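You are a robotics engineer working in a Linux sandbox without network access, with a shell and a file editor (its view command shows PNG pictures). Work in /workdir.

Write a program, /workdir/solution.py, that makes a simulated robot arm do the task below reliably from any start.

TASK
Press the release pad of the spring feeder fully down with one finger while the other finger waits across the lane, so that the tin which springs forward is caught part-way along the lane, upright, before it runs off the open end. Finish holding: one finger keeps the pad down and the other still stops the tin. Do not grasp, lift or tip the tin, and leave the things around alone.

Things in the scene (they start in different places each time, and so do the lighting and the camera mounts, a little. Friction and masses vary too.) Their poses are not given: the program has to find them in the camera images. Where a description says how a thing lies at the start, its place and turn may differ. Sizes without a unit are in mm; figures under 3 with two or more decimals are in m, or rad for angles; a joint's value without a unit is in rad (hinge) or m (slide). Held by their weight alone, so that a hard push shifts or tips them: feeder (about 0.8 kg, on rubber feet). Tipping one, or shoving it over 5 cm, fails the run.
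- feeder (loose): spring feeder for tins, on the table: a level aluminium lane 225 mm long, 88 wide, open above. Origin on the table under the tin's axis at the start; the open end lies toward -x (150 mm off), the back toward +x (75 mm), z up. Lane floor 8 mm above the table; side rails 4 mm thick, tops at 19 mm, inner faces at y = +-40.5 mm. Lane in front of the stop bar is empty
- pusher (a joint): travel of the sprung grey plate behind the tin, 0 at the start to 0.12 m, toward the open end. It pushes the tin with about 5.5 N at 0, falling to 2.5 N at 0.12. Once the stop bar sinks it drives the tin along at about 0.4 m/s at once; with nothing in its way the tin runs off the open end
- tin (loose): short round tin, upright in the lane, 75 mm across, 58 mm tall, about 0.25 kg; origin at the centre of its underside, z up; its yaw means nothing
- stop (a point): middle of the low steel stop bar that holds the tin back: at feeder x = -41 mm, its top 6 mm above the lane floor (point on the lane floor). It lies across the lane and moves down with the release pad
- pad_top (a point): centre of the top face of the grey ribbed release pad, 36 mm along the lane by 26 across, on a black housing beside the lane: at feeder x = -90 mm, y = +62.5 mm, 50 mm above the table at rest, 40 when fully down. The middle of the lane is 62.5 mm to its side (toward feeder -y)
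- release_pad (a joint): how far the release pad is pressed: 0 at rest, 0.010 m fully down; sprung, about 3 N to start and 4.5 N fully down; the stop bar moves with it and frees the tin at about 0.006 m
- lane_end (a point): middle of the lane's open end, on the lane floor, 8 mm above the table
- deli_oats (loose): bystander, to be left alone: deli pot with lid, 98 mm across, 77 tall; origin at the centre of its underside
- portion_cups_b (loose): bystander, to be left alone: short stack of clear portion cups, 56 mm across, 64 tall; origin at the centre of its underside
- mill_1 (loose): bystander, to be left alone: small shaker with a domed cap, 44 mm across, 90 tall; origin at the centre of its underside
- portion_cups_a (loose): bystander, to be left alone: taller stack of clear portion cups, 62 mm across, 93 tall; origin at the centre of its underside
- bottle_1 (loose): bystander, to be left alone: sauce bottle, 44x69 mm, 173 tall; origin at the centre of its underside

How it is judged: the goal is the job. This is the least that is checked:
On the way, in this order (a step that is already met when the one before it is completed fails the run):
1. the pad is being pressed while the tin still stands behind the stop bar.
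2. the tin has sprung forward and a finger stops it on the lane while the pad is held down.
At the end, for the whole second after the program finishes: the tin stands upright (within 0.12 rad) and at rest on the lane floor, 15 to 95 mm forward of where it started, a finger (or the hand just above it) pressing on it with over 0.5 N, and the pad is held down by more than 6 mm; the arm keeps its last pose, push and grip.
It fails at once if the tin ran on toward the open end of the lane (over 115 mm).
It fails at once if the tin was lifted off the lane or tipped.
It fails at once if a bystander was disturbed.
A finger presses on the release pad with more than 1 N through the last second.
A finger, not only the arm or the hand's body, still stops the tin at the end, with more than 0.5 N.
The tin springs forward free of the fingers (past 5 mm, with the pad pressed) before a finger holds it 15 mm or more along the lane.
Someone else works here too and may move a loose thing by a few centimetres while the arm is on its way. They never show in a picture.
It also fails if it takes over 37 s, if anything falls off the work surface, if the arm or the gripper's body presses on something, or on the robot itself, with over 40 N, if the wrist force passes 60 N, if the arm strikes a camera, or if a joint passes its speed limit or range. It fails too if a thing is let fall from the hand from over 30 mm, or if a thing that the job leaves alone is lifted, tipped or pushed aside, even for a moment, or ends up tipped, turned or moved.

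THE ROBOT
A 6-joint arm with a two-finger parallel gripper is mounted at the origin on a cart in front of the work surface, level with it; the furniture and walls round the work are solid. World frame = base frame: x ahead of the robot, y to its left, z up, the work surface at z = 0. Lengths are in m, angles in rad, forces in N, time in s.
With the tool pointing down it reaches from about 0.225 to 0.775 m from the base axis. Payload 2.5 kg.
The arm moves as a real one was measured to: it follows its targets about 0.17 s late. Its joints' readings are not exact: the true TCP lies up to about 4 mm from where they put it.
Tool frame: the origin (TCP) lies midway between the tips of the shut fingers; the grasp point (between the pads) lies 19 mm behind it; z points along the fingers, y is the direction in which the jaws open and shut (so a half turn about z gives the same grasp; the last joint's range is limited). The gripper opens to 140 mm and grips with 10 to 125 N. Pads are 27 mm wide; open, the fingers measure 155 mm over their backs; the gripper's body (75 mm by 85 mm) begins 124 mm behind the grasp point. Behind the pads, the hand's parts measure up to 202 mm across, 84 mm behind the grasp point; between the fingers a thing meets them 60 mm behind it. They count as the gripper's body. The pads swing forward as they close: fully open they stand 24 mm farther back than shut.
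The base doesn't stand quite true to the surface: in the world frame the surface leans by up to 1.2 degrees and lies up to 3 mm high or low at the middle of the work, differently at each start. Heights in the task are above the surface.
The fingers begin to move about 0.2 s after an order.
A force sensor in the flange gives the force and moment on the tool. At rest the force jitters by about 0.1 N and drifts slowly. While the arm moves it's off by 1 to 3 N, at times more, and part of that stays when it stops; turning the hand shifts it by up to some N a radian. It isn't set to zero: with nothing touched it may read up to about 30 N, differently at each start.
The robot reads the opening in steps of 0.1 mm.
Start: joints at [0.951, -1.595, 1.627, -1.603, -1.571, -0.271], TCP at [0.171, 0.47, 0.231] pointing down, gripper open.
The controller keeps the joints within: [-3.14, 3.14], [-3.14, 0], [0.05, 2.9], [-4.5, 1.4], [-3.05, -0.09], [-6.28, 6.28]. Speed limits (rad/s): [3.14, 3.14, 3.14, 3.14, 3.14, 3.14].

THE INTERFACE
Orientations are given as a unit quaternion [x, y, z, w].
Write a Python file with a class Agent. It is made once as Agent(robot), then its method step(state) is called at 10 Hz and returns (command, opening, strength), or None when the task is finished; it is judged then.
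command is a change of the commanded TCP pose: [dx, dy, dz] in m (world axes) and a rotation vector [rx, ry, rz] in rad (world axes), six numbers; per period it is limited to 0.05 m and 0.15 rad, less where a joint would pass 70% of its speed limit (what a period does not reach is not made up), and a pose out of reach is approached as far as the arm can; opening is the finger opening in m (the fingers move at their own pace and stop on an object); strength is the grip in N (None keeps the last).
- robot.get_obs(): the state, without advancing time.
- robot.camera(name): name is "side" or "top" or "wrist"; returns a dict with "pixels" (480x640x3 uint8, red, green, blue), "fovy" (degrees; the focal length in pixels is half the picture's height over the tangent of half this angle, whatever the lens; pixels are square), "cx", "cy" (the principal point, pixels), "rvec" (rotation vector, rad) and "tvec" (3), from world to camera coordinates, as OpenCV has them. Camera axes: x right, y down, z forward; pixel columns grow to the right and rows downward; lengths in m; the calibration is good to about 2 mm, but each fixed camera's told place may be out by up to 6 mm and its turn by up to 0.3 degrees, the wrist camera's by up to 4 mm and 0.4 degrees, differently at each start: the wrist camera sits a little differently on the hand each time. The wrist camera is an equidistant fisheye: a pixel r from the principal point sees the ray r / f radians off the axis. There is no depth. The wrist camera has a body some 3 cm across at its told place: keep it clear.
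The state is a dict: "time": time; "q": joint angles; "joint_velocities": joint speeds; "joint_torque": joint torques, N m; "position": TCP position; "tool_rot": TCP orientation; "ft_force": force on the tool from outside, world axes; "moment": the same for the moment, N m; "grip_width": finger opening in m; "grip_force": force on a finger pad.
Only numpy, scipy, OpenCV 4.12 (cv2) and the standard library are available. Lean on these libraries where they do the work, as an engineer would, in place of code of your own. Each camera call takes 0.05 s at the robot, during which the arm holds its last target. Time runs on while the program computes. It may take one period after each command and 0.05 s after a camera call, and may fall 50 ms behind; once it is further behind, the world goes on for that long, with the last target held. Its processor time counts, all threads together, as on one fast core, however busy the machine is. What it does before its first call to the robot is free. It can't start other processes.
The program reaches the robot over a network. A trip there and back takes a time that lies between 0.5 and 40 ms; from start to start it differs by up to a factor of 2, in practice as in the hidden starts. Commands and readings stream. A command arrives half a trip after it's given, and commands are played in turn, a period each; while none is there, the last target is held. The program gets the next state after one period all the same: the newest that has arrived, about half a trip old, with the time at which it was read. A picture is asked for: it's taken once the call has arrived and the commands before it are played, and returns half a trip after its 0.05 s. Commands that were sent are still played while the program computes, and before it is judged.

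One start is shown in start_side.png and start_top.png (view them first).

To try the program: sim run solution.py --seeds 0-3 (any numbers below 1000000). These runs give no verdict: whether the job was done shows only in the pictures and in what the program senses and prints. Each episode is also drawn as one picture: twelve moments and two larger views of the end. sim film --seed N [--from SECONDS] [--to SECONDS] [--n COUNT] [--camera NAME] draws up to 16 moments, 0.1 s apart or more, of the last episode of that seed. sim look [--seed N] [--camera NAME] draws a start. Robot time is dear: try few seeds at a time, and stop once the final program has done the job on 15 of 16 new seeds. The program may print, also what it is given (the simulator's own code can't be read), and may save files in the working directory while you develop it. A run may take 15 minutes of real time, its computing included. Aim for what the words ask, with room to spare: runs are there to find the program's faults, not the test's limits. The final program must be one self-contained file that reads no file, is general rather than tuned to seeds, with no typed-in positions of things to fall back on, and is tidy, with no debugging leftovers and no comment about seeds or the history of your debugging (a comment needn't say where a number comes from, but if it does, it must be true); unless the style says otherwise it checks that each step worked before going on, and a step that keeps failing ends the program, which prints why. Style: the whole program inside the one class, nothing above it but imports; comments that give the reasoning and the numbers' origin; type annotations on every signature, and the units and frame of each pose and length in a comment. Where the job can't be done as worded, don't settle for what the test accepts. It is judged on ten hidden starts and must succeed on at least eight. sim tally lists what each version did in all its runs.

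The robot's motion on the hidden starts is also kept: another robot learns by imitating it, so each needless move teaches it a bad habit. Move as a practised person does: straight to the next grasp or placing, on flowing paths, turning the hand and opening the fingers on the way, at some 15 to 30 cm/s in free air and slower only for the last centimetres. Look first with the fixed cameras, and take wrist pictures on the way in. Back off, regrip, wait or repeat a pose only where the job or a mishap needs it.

View /workdir/start_side.png

View /workdir/start_top.png

```bash
cd /workdir; ls -la; sim --help; sim run --help; sim look --help; sim film --help; nproc; python3 -V
```

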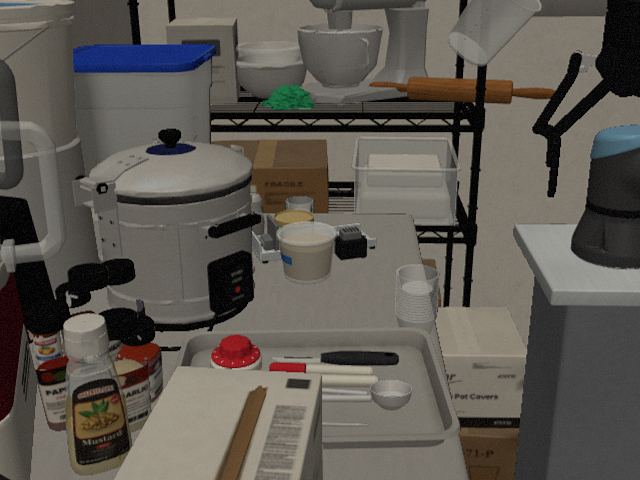

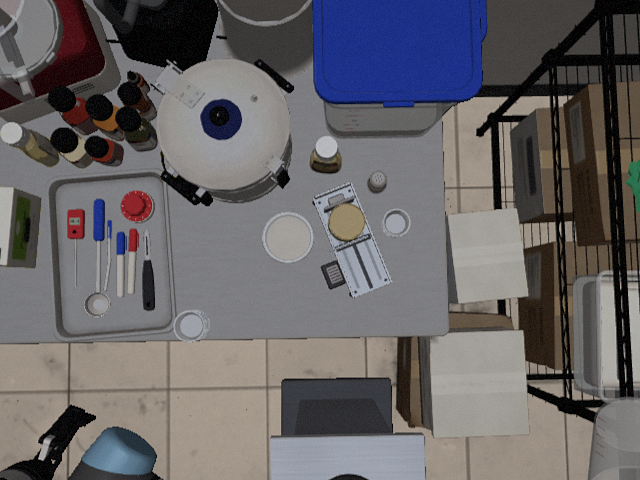

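```text
total 1028
drwxr-xr-x  3 agent agent   4096 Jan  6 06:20 .
drwxr-xr-x 23 root  root    4096 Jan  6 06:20 ..
drwxr-xr-x  2 agent agent   4096 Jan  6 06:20 pics
-rw-r--r--  1 agent agent 519583 Jan  1  1970 start_side.png
-rw-r--r--  1 agent agent 518094 Jan  1  1970 start_top.png
usage: sim [-h] {run,look,film,tally} ...

positional arguments:
  {run,look,film,tally}

options:
  -h, --help            show this help message and exit
usage: sim run [-h] [--seeds SEEDS] [--film] program

positional arguments:
  program

options:
  -h, --help     show this help message and exit
  --seeds SEEDS
  --film
usage: sim look [-h] [--seed SEED] [--camera CAMERA]

options:
  -h, --help       show this help message and exit
  --seed SEED
  --camera CAMERA
usage: sim film [-h] [--seed SEED] [--from START] [--to STOP] [--n N]
                [--camera CAMERA]

options:
  -h, --help       show this help message and exit
  --seed SEED
  --from START
  --to STOP
  --n N
  --camera CAMERA
4
Python 3.13.15
```

```bash
cd /workdir; for s in 0 1 2 3 4 5; do sim look --seed $s --camera top; done; sim look --seed 0 --camera wrist; sim look --seed 1; ls pics; sim tally
```

```text
picture: /workdir/pics/look_1.png
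picture: /workdir/pics/look_2.png
picture: /workdir/pics/look_3.png
picture: /workdir/pics/look_4.png
picture: /workdir/pics/look_5.png
picture: /workdir/pics/look_6.png
picture: /workdir/pics/look_7.png
picture: /workdir/pics/look_8.png
look_1.png
look_2.png
look_3.png
look_4.png
look_5.png
look_6.png
look_7.png
look_8.png
no runs yet
```

```bash
cd /workdir; python3 -c "
import cv2,numpy as np
im=[cv2.imread(f'pics/look_{i}.png') for i in range(1,7)]
print(im[0].shape)
cv2.imwrite('m.png',np.vstack([np.hstack(im[:3]),np.hstack(im[3:])]))
a=cv2.imread('start_top.png')[150:330,260:440]
cv2.imwrite('z.png',cv2.resize(a,None,fx=5,fy=5,interpolation=cv2.INTER_CUBIC))
"
```

View /workdir/m.png

View /workdir/z.png

View /workdir/pics/look_7.png

```text
(480, 640, 3)
```

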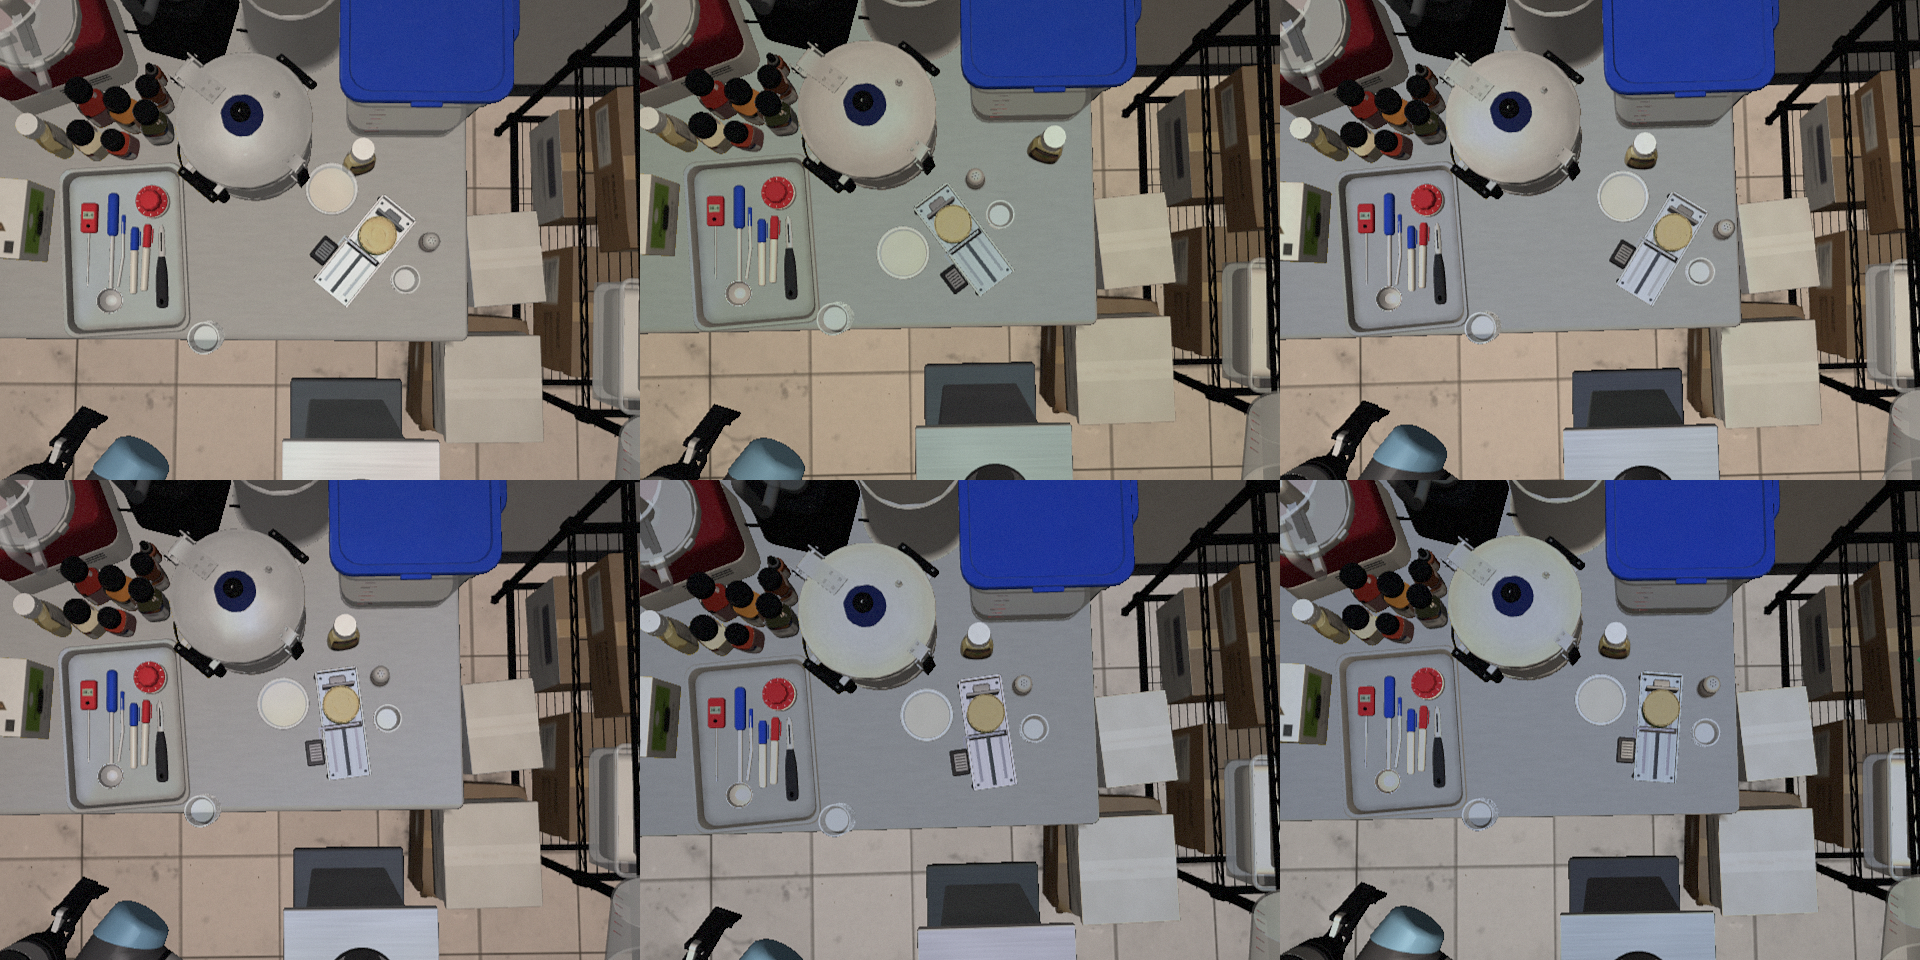

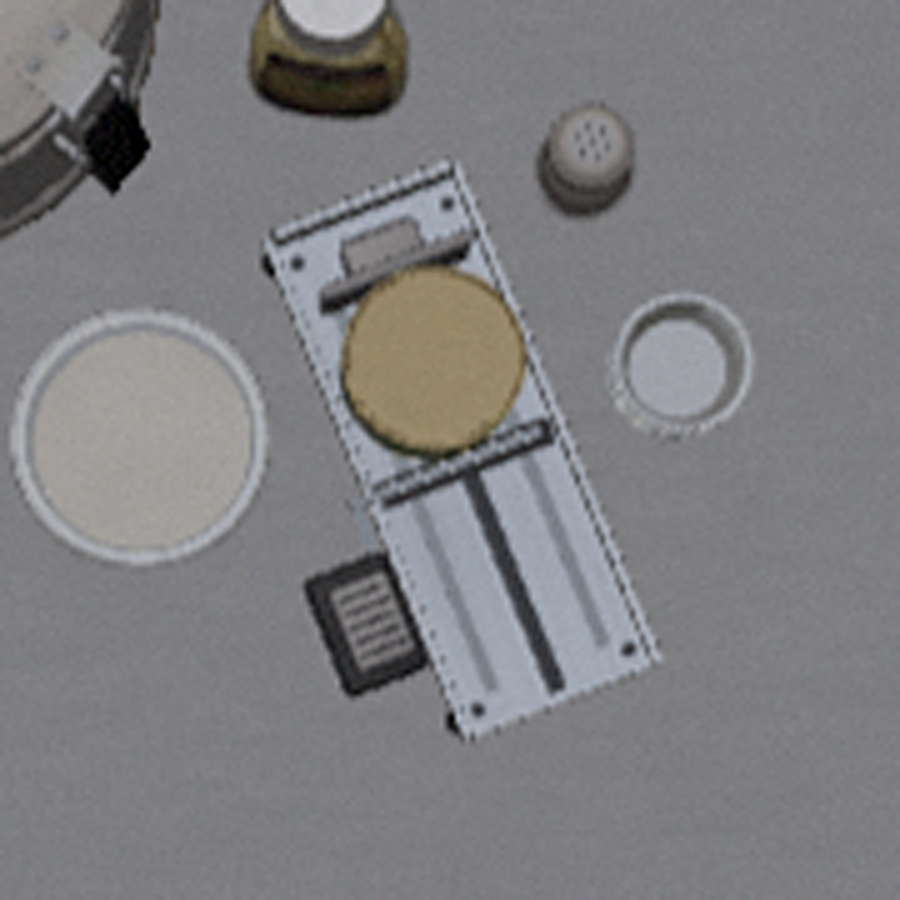

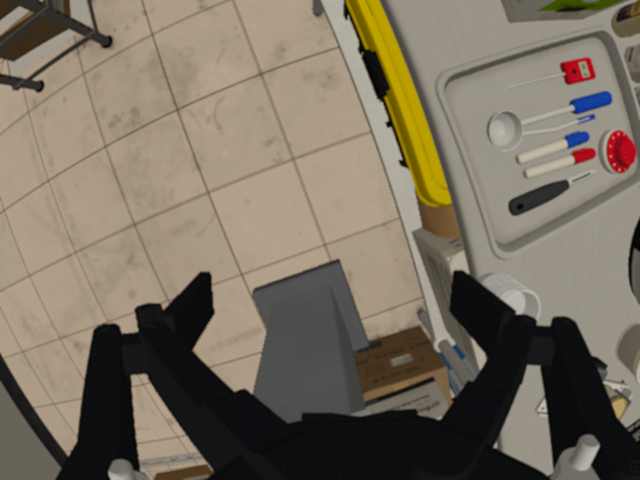

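```bash
cd /workdir; mkdir -p dev data; cat > dev/grab.py <<'E'
import numpy as np, pickle, time
class Agent:
    def __init__(s, robot): s.r=robot
    def step(s, st):
        c={n:s.r.camera(n) for n in ('top','side','wrist')}
        print(st)
        for n in c: print(n,{k:v for k,v in c[n].items() if k!='pixels'})
        pickle.dump((st,c),open('/workdir/data/g_%d.pkl'%(time.time()*1000),'wb'))
        return None
E
sim run dev/grab.py --seeds 0-1; ls data . pics
```

```text
seed 0: ran (1.46 s)
  peaks (forces smoothed over 0.04 s; joint_speed as a share of its limit): {'wrist_N': 0.02, 'joint_speed': 0.0}
  printed:
    {'time': 0.0, 'q': array([ 0.9507  , -1.5945  ,  1.6272  , -1.6035  , -1.5708  , -0.271308]), 'joint_velocities': array([ 0.00020351, -0.0001188 , -0.00090399, -0.00053532, -0.00057647,
           -0.00017633]), 'joint_torque': array([ 1.10203612e-02, -2.30285663e+01, -2.36773443e+01, -2.66442731e+00,
           -2.98252253e-02,  1.60710410e-02]), 'position': array([0.17088201, 0.4699019 , 0.23119886]), 'tool_rot': array([8.19072446e-01, 5.73690098e-01, 2.34360859e-06, 1.11969489e-06]), 'ft_force': array([ 3.23529288,  5.62669748, -9.38698347]), 'moment': array([ 0.13986385, -0.18381807, -0.0606867 ]), 'grip_force': 0.0, 'grip_width': 0.14003000000000002}
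    top {'fovy': 39.560053479962264, 'cx': 321.6654911984008, 'cy': 243.90900209452406, 'rvec': array([ 2.18431397, -2.17917974,  0.06465207]), 'tvec': array([0.08054979, 0.55077238, 1.34081138])}
    side {'fovy': 35.62362071694784, 'cx': 314.68702098920033, 'cy': 228.95025579400573, 'rvec': array([ 0.03842379, -2.55141055,  1.77610157]), 'tvec': array([0.53179667, 0.04230758, 1.383359  ])}
    wrist {'fovy': 65.70646984690485, 'cx': 313.0093925629699, 'cy': 242.27349115745372, 'rvec': array([-2.88331467,  0.50993805,  0.05636353]), 'tvec': array([0.01199184, 0.46144947, 0.56848016])}
seed 1: ran (1.46 s)
  peaks (forces smoothed over 0.04 s; joint_speed as a share of its limit): {'wrist_N': 0.04, 'joint_speed': 0.0}
  printed:
    {'time': 0.0, 'q': array([ 0.9507  , -1.5945  ,  1.6272  , -1.6035  , -1.5708  , -0.271296]), 'joint_velocities': array([-0.0001433 ,  0.00014547, -0.00044552, -0.00010539,  0.00112354,
            0.00056703]), 'joint_torque': array([-4.35633961e-01, -2.22447357e+01, -2.37065506e+01, -2.69508383e+00,
            2.64913383e-03,  3.73956405e-02]), 'position': array([0.17088201, 0.4699019 , 0.23119886]), 'tool_rot': array([8.19075888e-01, 5.73685183e-01, 2.34361531e-06, 1.11968083e-06]), 'ft_force': array([ 0.67448199, -5.78585158, -2.43194005]), 'moment': array([-0.04997345,  0.02889524, -0.06207321]), 'grip_force': 0.0, 'grip_width': 0.14003000000000002}
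    top {'fovy': 39.560053479962264, 'cx': 321.6654911984008, 'cy': 243.90900209452406, 'rvec': array([ 2.18973481, -2.23195123,  0.03924212]), 'tvec': array([0.07420002, 0.5158685 , 1.35652415])}
    side {'fovy': 35.62362071694784, 'cx': 314.68702098920033, 'cy': 228.95025579400573, 'rvec': array([ 0.03813781, -2.58064186,  1.78140773]), 'tvec': array([0.5264833 , 0.04054384, 1.40747223])}
    wrist {'fovy': 65.70646984690485, 'cx': 313.0093925629699, 'cy': 242.27349115745372, 'rvec': array([-2.88331479,  0.509938  ,  0.05636348]), 'tvec': array([0.01198772, 0.46144864, 0.56848183])}
2 run
.:
data
dev
m.png
pics
start_side.png
start_top.png
z.png

data:
g_1799216535698.pkl
g_1799216535866.pkl

pics:
look_1.png
look_2.png
look_3.png
look_4.png
look_5.png
look_6.png
look_7.png
look_8.png
```

```bash
cd /workdir; cat > dev/a.py <<'E'
import pickle,glob,numpy as np,cv2
from scipy.spatial.transform import Rotation as R
np.set_printoptions(precision=4,suppress=True)
out=[]
for f in sorted(glob.glob('data/g_*')):
    st,c=pickle.load(open(f,'rb'))
    T=R.from_quat(st['tool_rot']).as_matrix();print(T)
    for n in c:
        Rc=R.from_rotvec(c[n]['rvec']).as_matrix();p=-Rc.T@c[n]['tvec']
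        print(n,p)
    print(T.T@(p-st['position']));print(T.T@Rc.T)
    k=c['top'];Rc=R.from_rotvec(k['rvec']).as_matrix()
    X,Y=np.meshgrid(np.arange(.8,.2,-.001),np.arange(.35,-.35,-.001),indexing='ij')
    P=np.stack([X,Y,0*X+.008],-1)@Rc.T+k['tvec'];f=240/np.tan(np.radians(k['fovy']/2))
    out.append(cv2.remap(k['pixels'],(f*P[...,0]/P[...,2]+k['cx']).astype('f'),(f*P[...,1]/P[...,2]+k['cy']).astype('f'),cv2.INTER_CUBIC))
cv2.imwrite('m.png',np.hstack(out)[...,::-1])
E
python3 dev/a.py
```

View /workdir/m.png

```text
[[ 0.3418  0.9398  0.    ]
 [ 0.9398 -0.3418  0.    ]
 [ 0.      0.     -1.    ]]
top [0.457  0.0687 1.3762]
side [0.4749 1.3022 0.5263]
wrist [0.1855 0.542  0.4561]
[ 0.0728 -0.0109 -0.2249]
[[-0.0014 -0.9767 -0.2147]
 [ 1.     -0.0012 -0.0009]
 [ 0.0007 -0.2147  0.9767]]
[[ 0.3418  0.9398  0.    ]
 [ 0.9398 -0.3418  0.    ]
 [ 0.      0.     -1.    ]]
top [0.479  0.0748 1.3699]
side [0.5011 1.3136 0.5322]
wrist [0.1855 0.542  0.4561]
[ 0.0728 -0.0109 -0.2249]
[[-0.0014 -0.9767 -0.2147]
 [ 1.     -0.0012 -0.0009]
 [ 0.0007 -0.2147  0.9767]]
```

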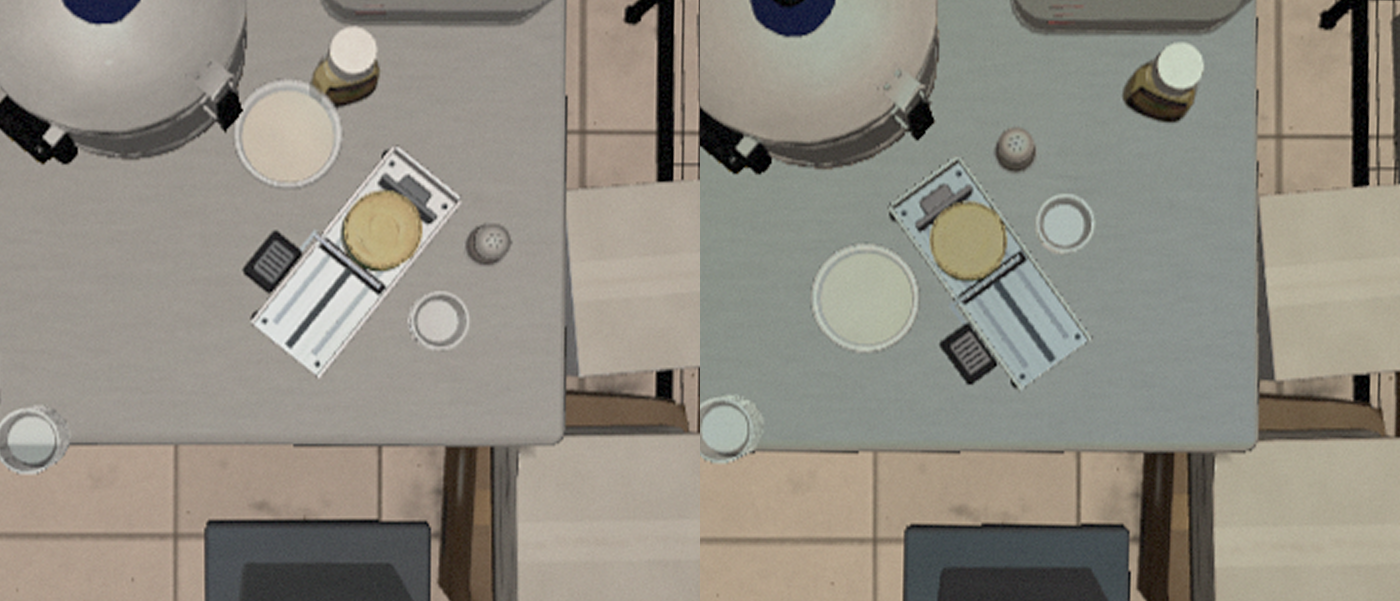

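```bash
cd /workdir; cat > dev/probe.py <<'E'
import numpy as np, pickle, time, cv2
from scipy.spatial.transform import Rotation as R
def proj(c,P,fish):
    p=P@R.from_rotvec(c['rvec']).as_matrix().T+c['tvec'];f=240/np.tan(np.radians(c['fovy']/2))
    r=np.hypot(p[...,0],p[...,1])+1e-12
    k=f*np.arctan2(r,p[...,2])/r if fish else f/p[...,2]
    return (k*p[...,0]+c['cx']).astype('f'),(k*p[...,1]+c['cy']).astype('f')
def find(c,fish):
    X,Y=np.meshgrid(np.arange(.35,.75,.002),np.arange(-.25,.25,.002),indexing='ij')
    im=cv2.remap(c['pixels'],*proj(c,np.stack([X,Y,0*X+.066],-1),fish),1).astype('f')
    y=(im[...,:2].min(-1)-im[...,2])
    u=np.hypot(*np.mgrid[-24:25,-24:25])
    T=(u<18.75).astype('f')
    s=cv2.filter2D(y,-1,T/T.sum()-(1-T)/(1-T).sum())
    i=np.unravel_index(s.argmax(),s.shape);t=np.array([X[i],Y[i]])
    g=cv2.cvtColor(c['pixels'],cv2.COLOR_RGB2GRAY)
    a=np.radians(np.arange(-180,180,.5))[:,None];x=np.linspace(-.135,-.06,20)
    def S(yy,z): 
        P=np.stack([t[0]+np.cos(a)*x-np.sin(a)*yy,t[1]+np.sin(a)*x+np.cos(a)*yy,0*a*x+z],-1)
        return cv2.remap(g,*proj(c,P,fish),1).mean(1)
    sc=(S(.012,.008)+S(-.012,.008))/2-S(0,.008)
    return t,a[sc.argmax(),0]
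class Agent:
    def __init__(s, robot): s.r=robot;s.g=s.run();s.log=[];s.pics=[]
    def step(s, st):
        s.st=st;s.log.append((st,getattr(s,'p',None)))
        o=next(s.g,None)
        if o is None: pickle.dump((s.log,s.pics),open('/workdir/data/p_%d.pkl'%(time.time()*1000),'wb'))
        return o
    def pic(s,n):
        c=s.r.camera(n);s.pics.append((n,s.st,c));return c
    def go(s,p,q,n,pics=0):
        p0,q0=s.p,s.q;d=(q*q0.inv()).as_rotvec()
        for i in range(n):
            u=(i+1)/n;u=u*u*(3-2*u)
            if pics and i%pics==0: s.pic('wrist')
            pn=p0+(p-p0)*u;qn=R.from_rotvec(d*u)*q0
            c=np.r_[pn-s.p,(qn*s.q.inv()).as_rotvec()];s.p,s.q=pn,qn
            yield c,.055,60
    def run(s):
        s.p=s.st['position'].copy();s.q=R.from_quat(s.st['tool_rot'])
        t,a=find(s.pic('top'),0);print(t,a)
        def goal(z): return np.r_[t+R.from_euler('z',a).apply([-.09,.03125,0])[:2],z],R.from_euler('xz',[np.pi,a])
        yield from s.go(*goal(.15),28,4)
        yield from s.go(s.p,s.q,4)
        t,a=find(s.pic('wrist'),1);print(t,a)
        yield from s.go(*goal(.062),12,3)
        yield from s.go(s.p,s.q,4)
        print(find(s.pic('wrist'),1));s.pic('side')
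        f0=s.st['ft_force']
        for i in range(70):
            f=s.st['ft_force']-f0
            print('%.2f cmd %.1f z %.2f'%(s.st['time'],s.p[2]*1e3,s.st['position'][2]*1e3),R.from_euler('z',-a).apply(f).round(2),s.st['grip_width'],round(s.st['grip_force'],2))
            if f[2]>11:break
            yield from s.go(s.p-[0,0,.001 if i<14 else .0005],s.q,1)
        for i in range(8):
            yield from s.go(s.p,s.q,1)
            f=s.st['ft_force']-f0
            print('%.2f cmd %.1f z %.2f'%(s.st['time'],s.p[2]*1e3,s.st['position'][2]*1e3),R.from_euler('z',-a).apply(f).round(2),s.st['grip_width'],round(s.st['grip_force'],2))
        s.pic('wrist');s.pic('side')
E
sim run dev/probe.py --seeds 0
```

```text
seed 0: ran (10.78 s)
  peaks (forces smoothed over 0.04 s; joint_speed as a share of its limit): {'wrist_N': 22.58, 'joint_speed': 0.21}
  printed:
    [ 0.566 -0.028] -0.6806784082777885
    [ 0.56  -0.024] -0.6894050545377601
    (array([ 0.56 , -0.026]), np.float64(-0.6981317007977318))
    5.47 cmd 62.0 z 62.05 [0. 0. 0.] 0.055 0.0
    5.68 cmd 61.0 z 61.93 [0.37 0.19 0.37] 0.055 0.0
    5.78 cmd 60.0 z 61.37 [0.37 0.03 0.04] 0.055 0.0
    5.88 cmd 59.0 z 60.51 [0.38 0.35 0.09] 0.055 0.0
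    5.98 cmd 58.0 z 59.55 [0.03 0.29 0.06] 0.055 0.0
    6.08 cmd 57.0 z 58.56 [-0.21  0.92 -0.72] 0.055 0.0
    6.18 cmd 56.0 z 57.57 [ 0.03  0.59 -0.29] 0.055 0.0
    6.28 cmd 55.0 z 56.57 [-0.29  0.25 -0.85] 0.055 0.0
    6.38 cmd 54.0 z 55.57 [ 0.2   0.75 -0.4 ] 0.055 0.0
    6.48 cmd 53.0 z 54.57 [-0.1   0.49 -0.11] 0.055 0.0
    6.58 cmd 52.0 z 53.57 [0.01 0.59 0.06] 0.055 0.0
    6.68 cmd 51.0 z 52.57 [ 0.29  0.88 -0.14] 0.055 0.0
    6.78 cmd 50.0 z 51.57 [-0.62  0.41 -0.17] 0.055 0.0
    6.88 cmd 49.0 z 50.72 [-1.74  0.11  3.12] 0.055 1.68
    6.98 cmd 48.0 z 49.75 [-1.9  -0.13  3.5 ] 0.055 1.75
    7.08 cmd 47.5 z 48.80 [-1.32  0.02  3.05] 0.055 1.81
    7.18 cmd 47.0 z 48.08 [-2.19 -0.02  3.74] 0.055 1.86
    7.28 cmd 46.5 z 47.52 [-1.51  0.52  3.61] 0.055 1.89
    7.38 cmd 46.0 z 47.00 [-1.01 -0.18  3.57] 0.055 1.93
    7.48 cmd 45.5 z 46.49 [-1.15  0.27  3.37] 0.055 1.97
    7.58 cmd 45.0 z 45.99 [-0.96  0.51  3.48] 0.055 1.91
    7.68 cmd 44.5 z 45.41 [-0.66  0.62  2.  ] 0.055 1.26
    7.78 cmd 44.0 z 44.96 [-6.39  0.57  8.31] 0.055 4.49
    7.88 cmd 43.5 z 44.56 [-6.1  -0.26  9.28] 0.055 4.52
    7.98 cmd 43.0 z 44.09 [-6.24 -0.06  8.9 ] 0.055 4.56
    8.08 cmd 42.5 z 43.59 [-6.3   0.43  9.31] 0.055 4.6
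    8.18 cmd 42.0 z 43.10 [-6.4   0.04  9.58] 0.055 4.65
    8.28 cmd 41.5 z 42.59 [-6.79 -0.27  9.65] 0.055 4.68
    8.38 cmd 41.0 z 42.10 [-7.18 -0.38 10.2 ] 0.055 4.73
    8.48 cmd 40.5 z 41.60 [-6.66 -0.39 10.21] 0.055 4.76
    8.58 cmd 40.0 z 41.13 [-7.92 -0.41 12.57] 0.055 6.18
    8.68 cmd 40.0 z 40.91 [-9.59 -1.93 16.88] 0.055 8.47
    8.78 cmd 40.0 z 40.83 [-10.23  -2.11  19.  ] 0.055 9.32
    8.88 cmd 40.0 z 40.82 [-10.36  -2.52  18.83] 0.055 9.44
    8.98 cmd 40.0 z 40.80 [-10.57  -2.77  19.82] 0.055 9.58
    9.08 cmd 40.0 z 40.80 [-10.78  -2.64  19.65] 0.055 9.6
    9.18 cmd 40.0 z 40.80 [-10.7   -2.75  19.76] 0.055 9.6
    9.28 cmd 40.0 z 40.80 [-10.51  -2.51  19.73] 0.055 9.6
    9.38 cmd 40.0 z 40.81 [-10.55  -2.15  19.47] 0.055 9.6
seed 0 drawn, picture: /workdir/pics/film_3_0.png
1 run
```

View /workdir/pics/film_3_0.png

```bash
cd /workdir; cat > dev/b.py <<'E'
import pickle,glob,numpy as np,cv2
log,pics=pickle.load(open(sorted(glob.glob('data/p_*'))[-1],'rb'))
w=[(st,c) for n,st,c in pics if n=='wrist']
print(len(w),[round(st['time'],2) for st,c in w])
im=[w[i][1]['pixels'] for i in (3,4,5,7,-2,-1)]
cv2.imwrite('m.png',np.vstack([np.hstack(im[:3]),np.hstack(im[3:])])[...,::-1])
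print([round(s['time'],2) for s,p in log[:40]])
E
python3 dev/b.py
```

View /workdir/m.png

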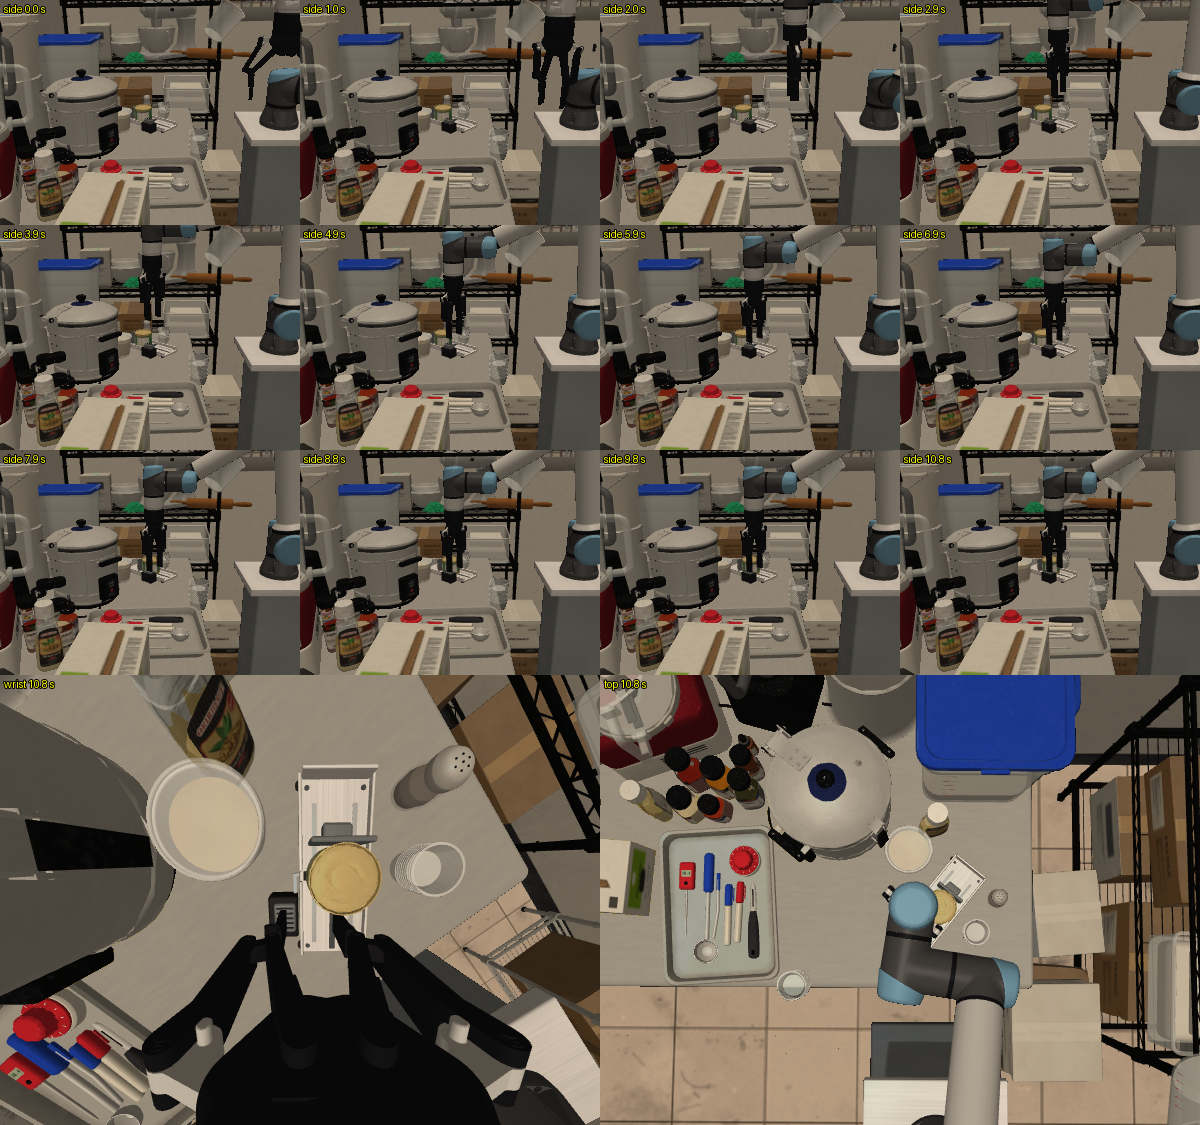

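```text
14 [0.0, 0.51, 0.96, 1.41, 1.86, 2.32, 2.77, 3.62, 3.62, 4.03, 4.38, 4.72, 5.47, 9.38]
[0.0, 0.21, 0.31, 0.41, 0.51, 0.66, 0.76, 0.86, 0.96, 1.11, 1.21, 1.31, 1.41, 1.56, 1.66, 1.76, 1.86, 2.02, 2.12, 2.22, 2.32, 2.47, 2.57, 2.67, 2.77, 2.92, 3.02, 3.12, 3.22, 3.32, 3.42, 3.52, 3.62, 3.83, 3.92, 4.03, 4.17, 4.28, 4.38, 4.53]
```

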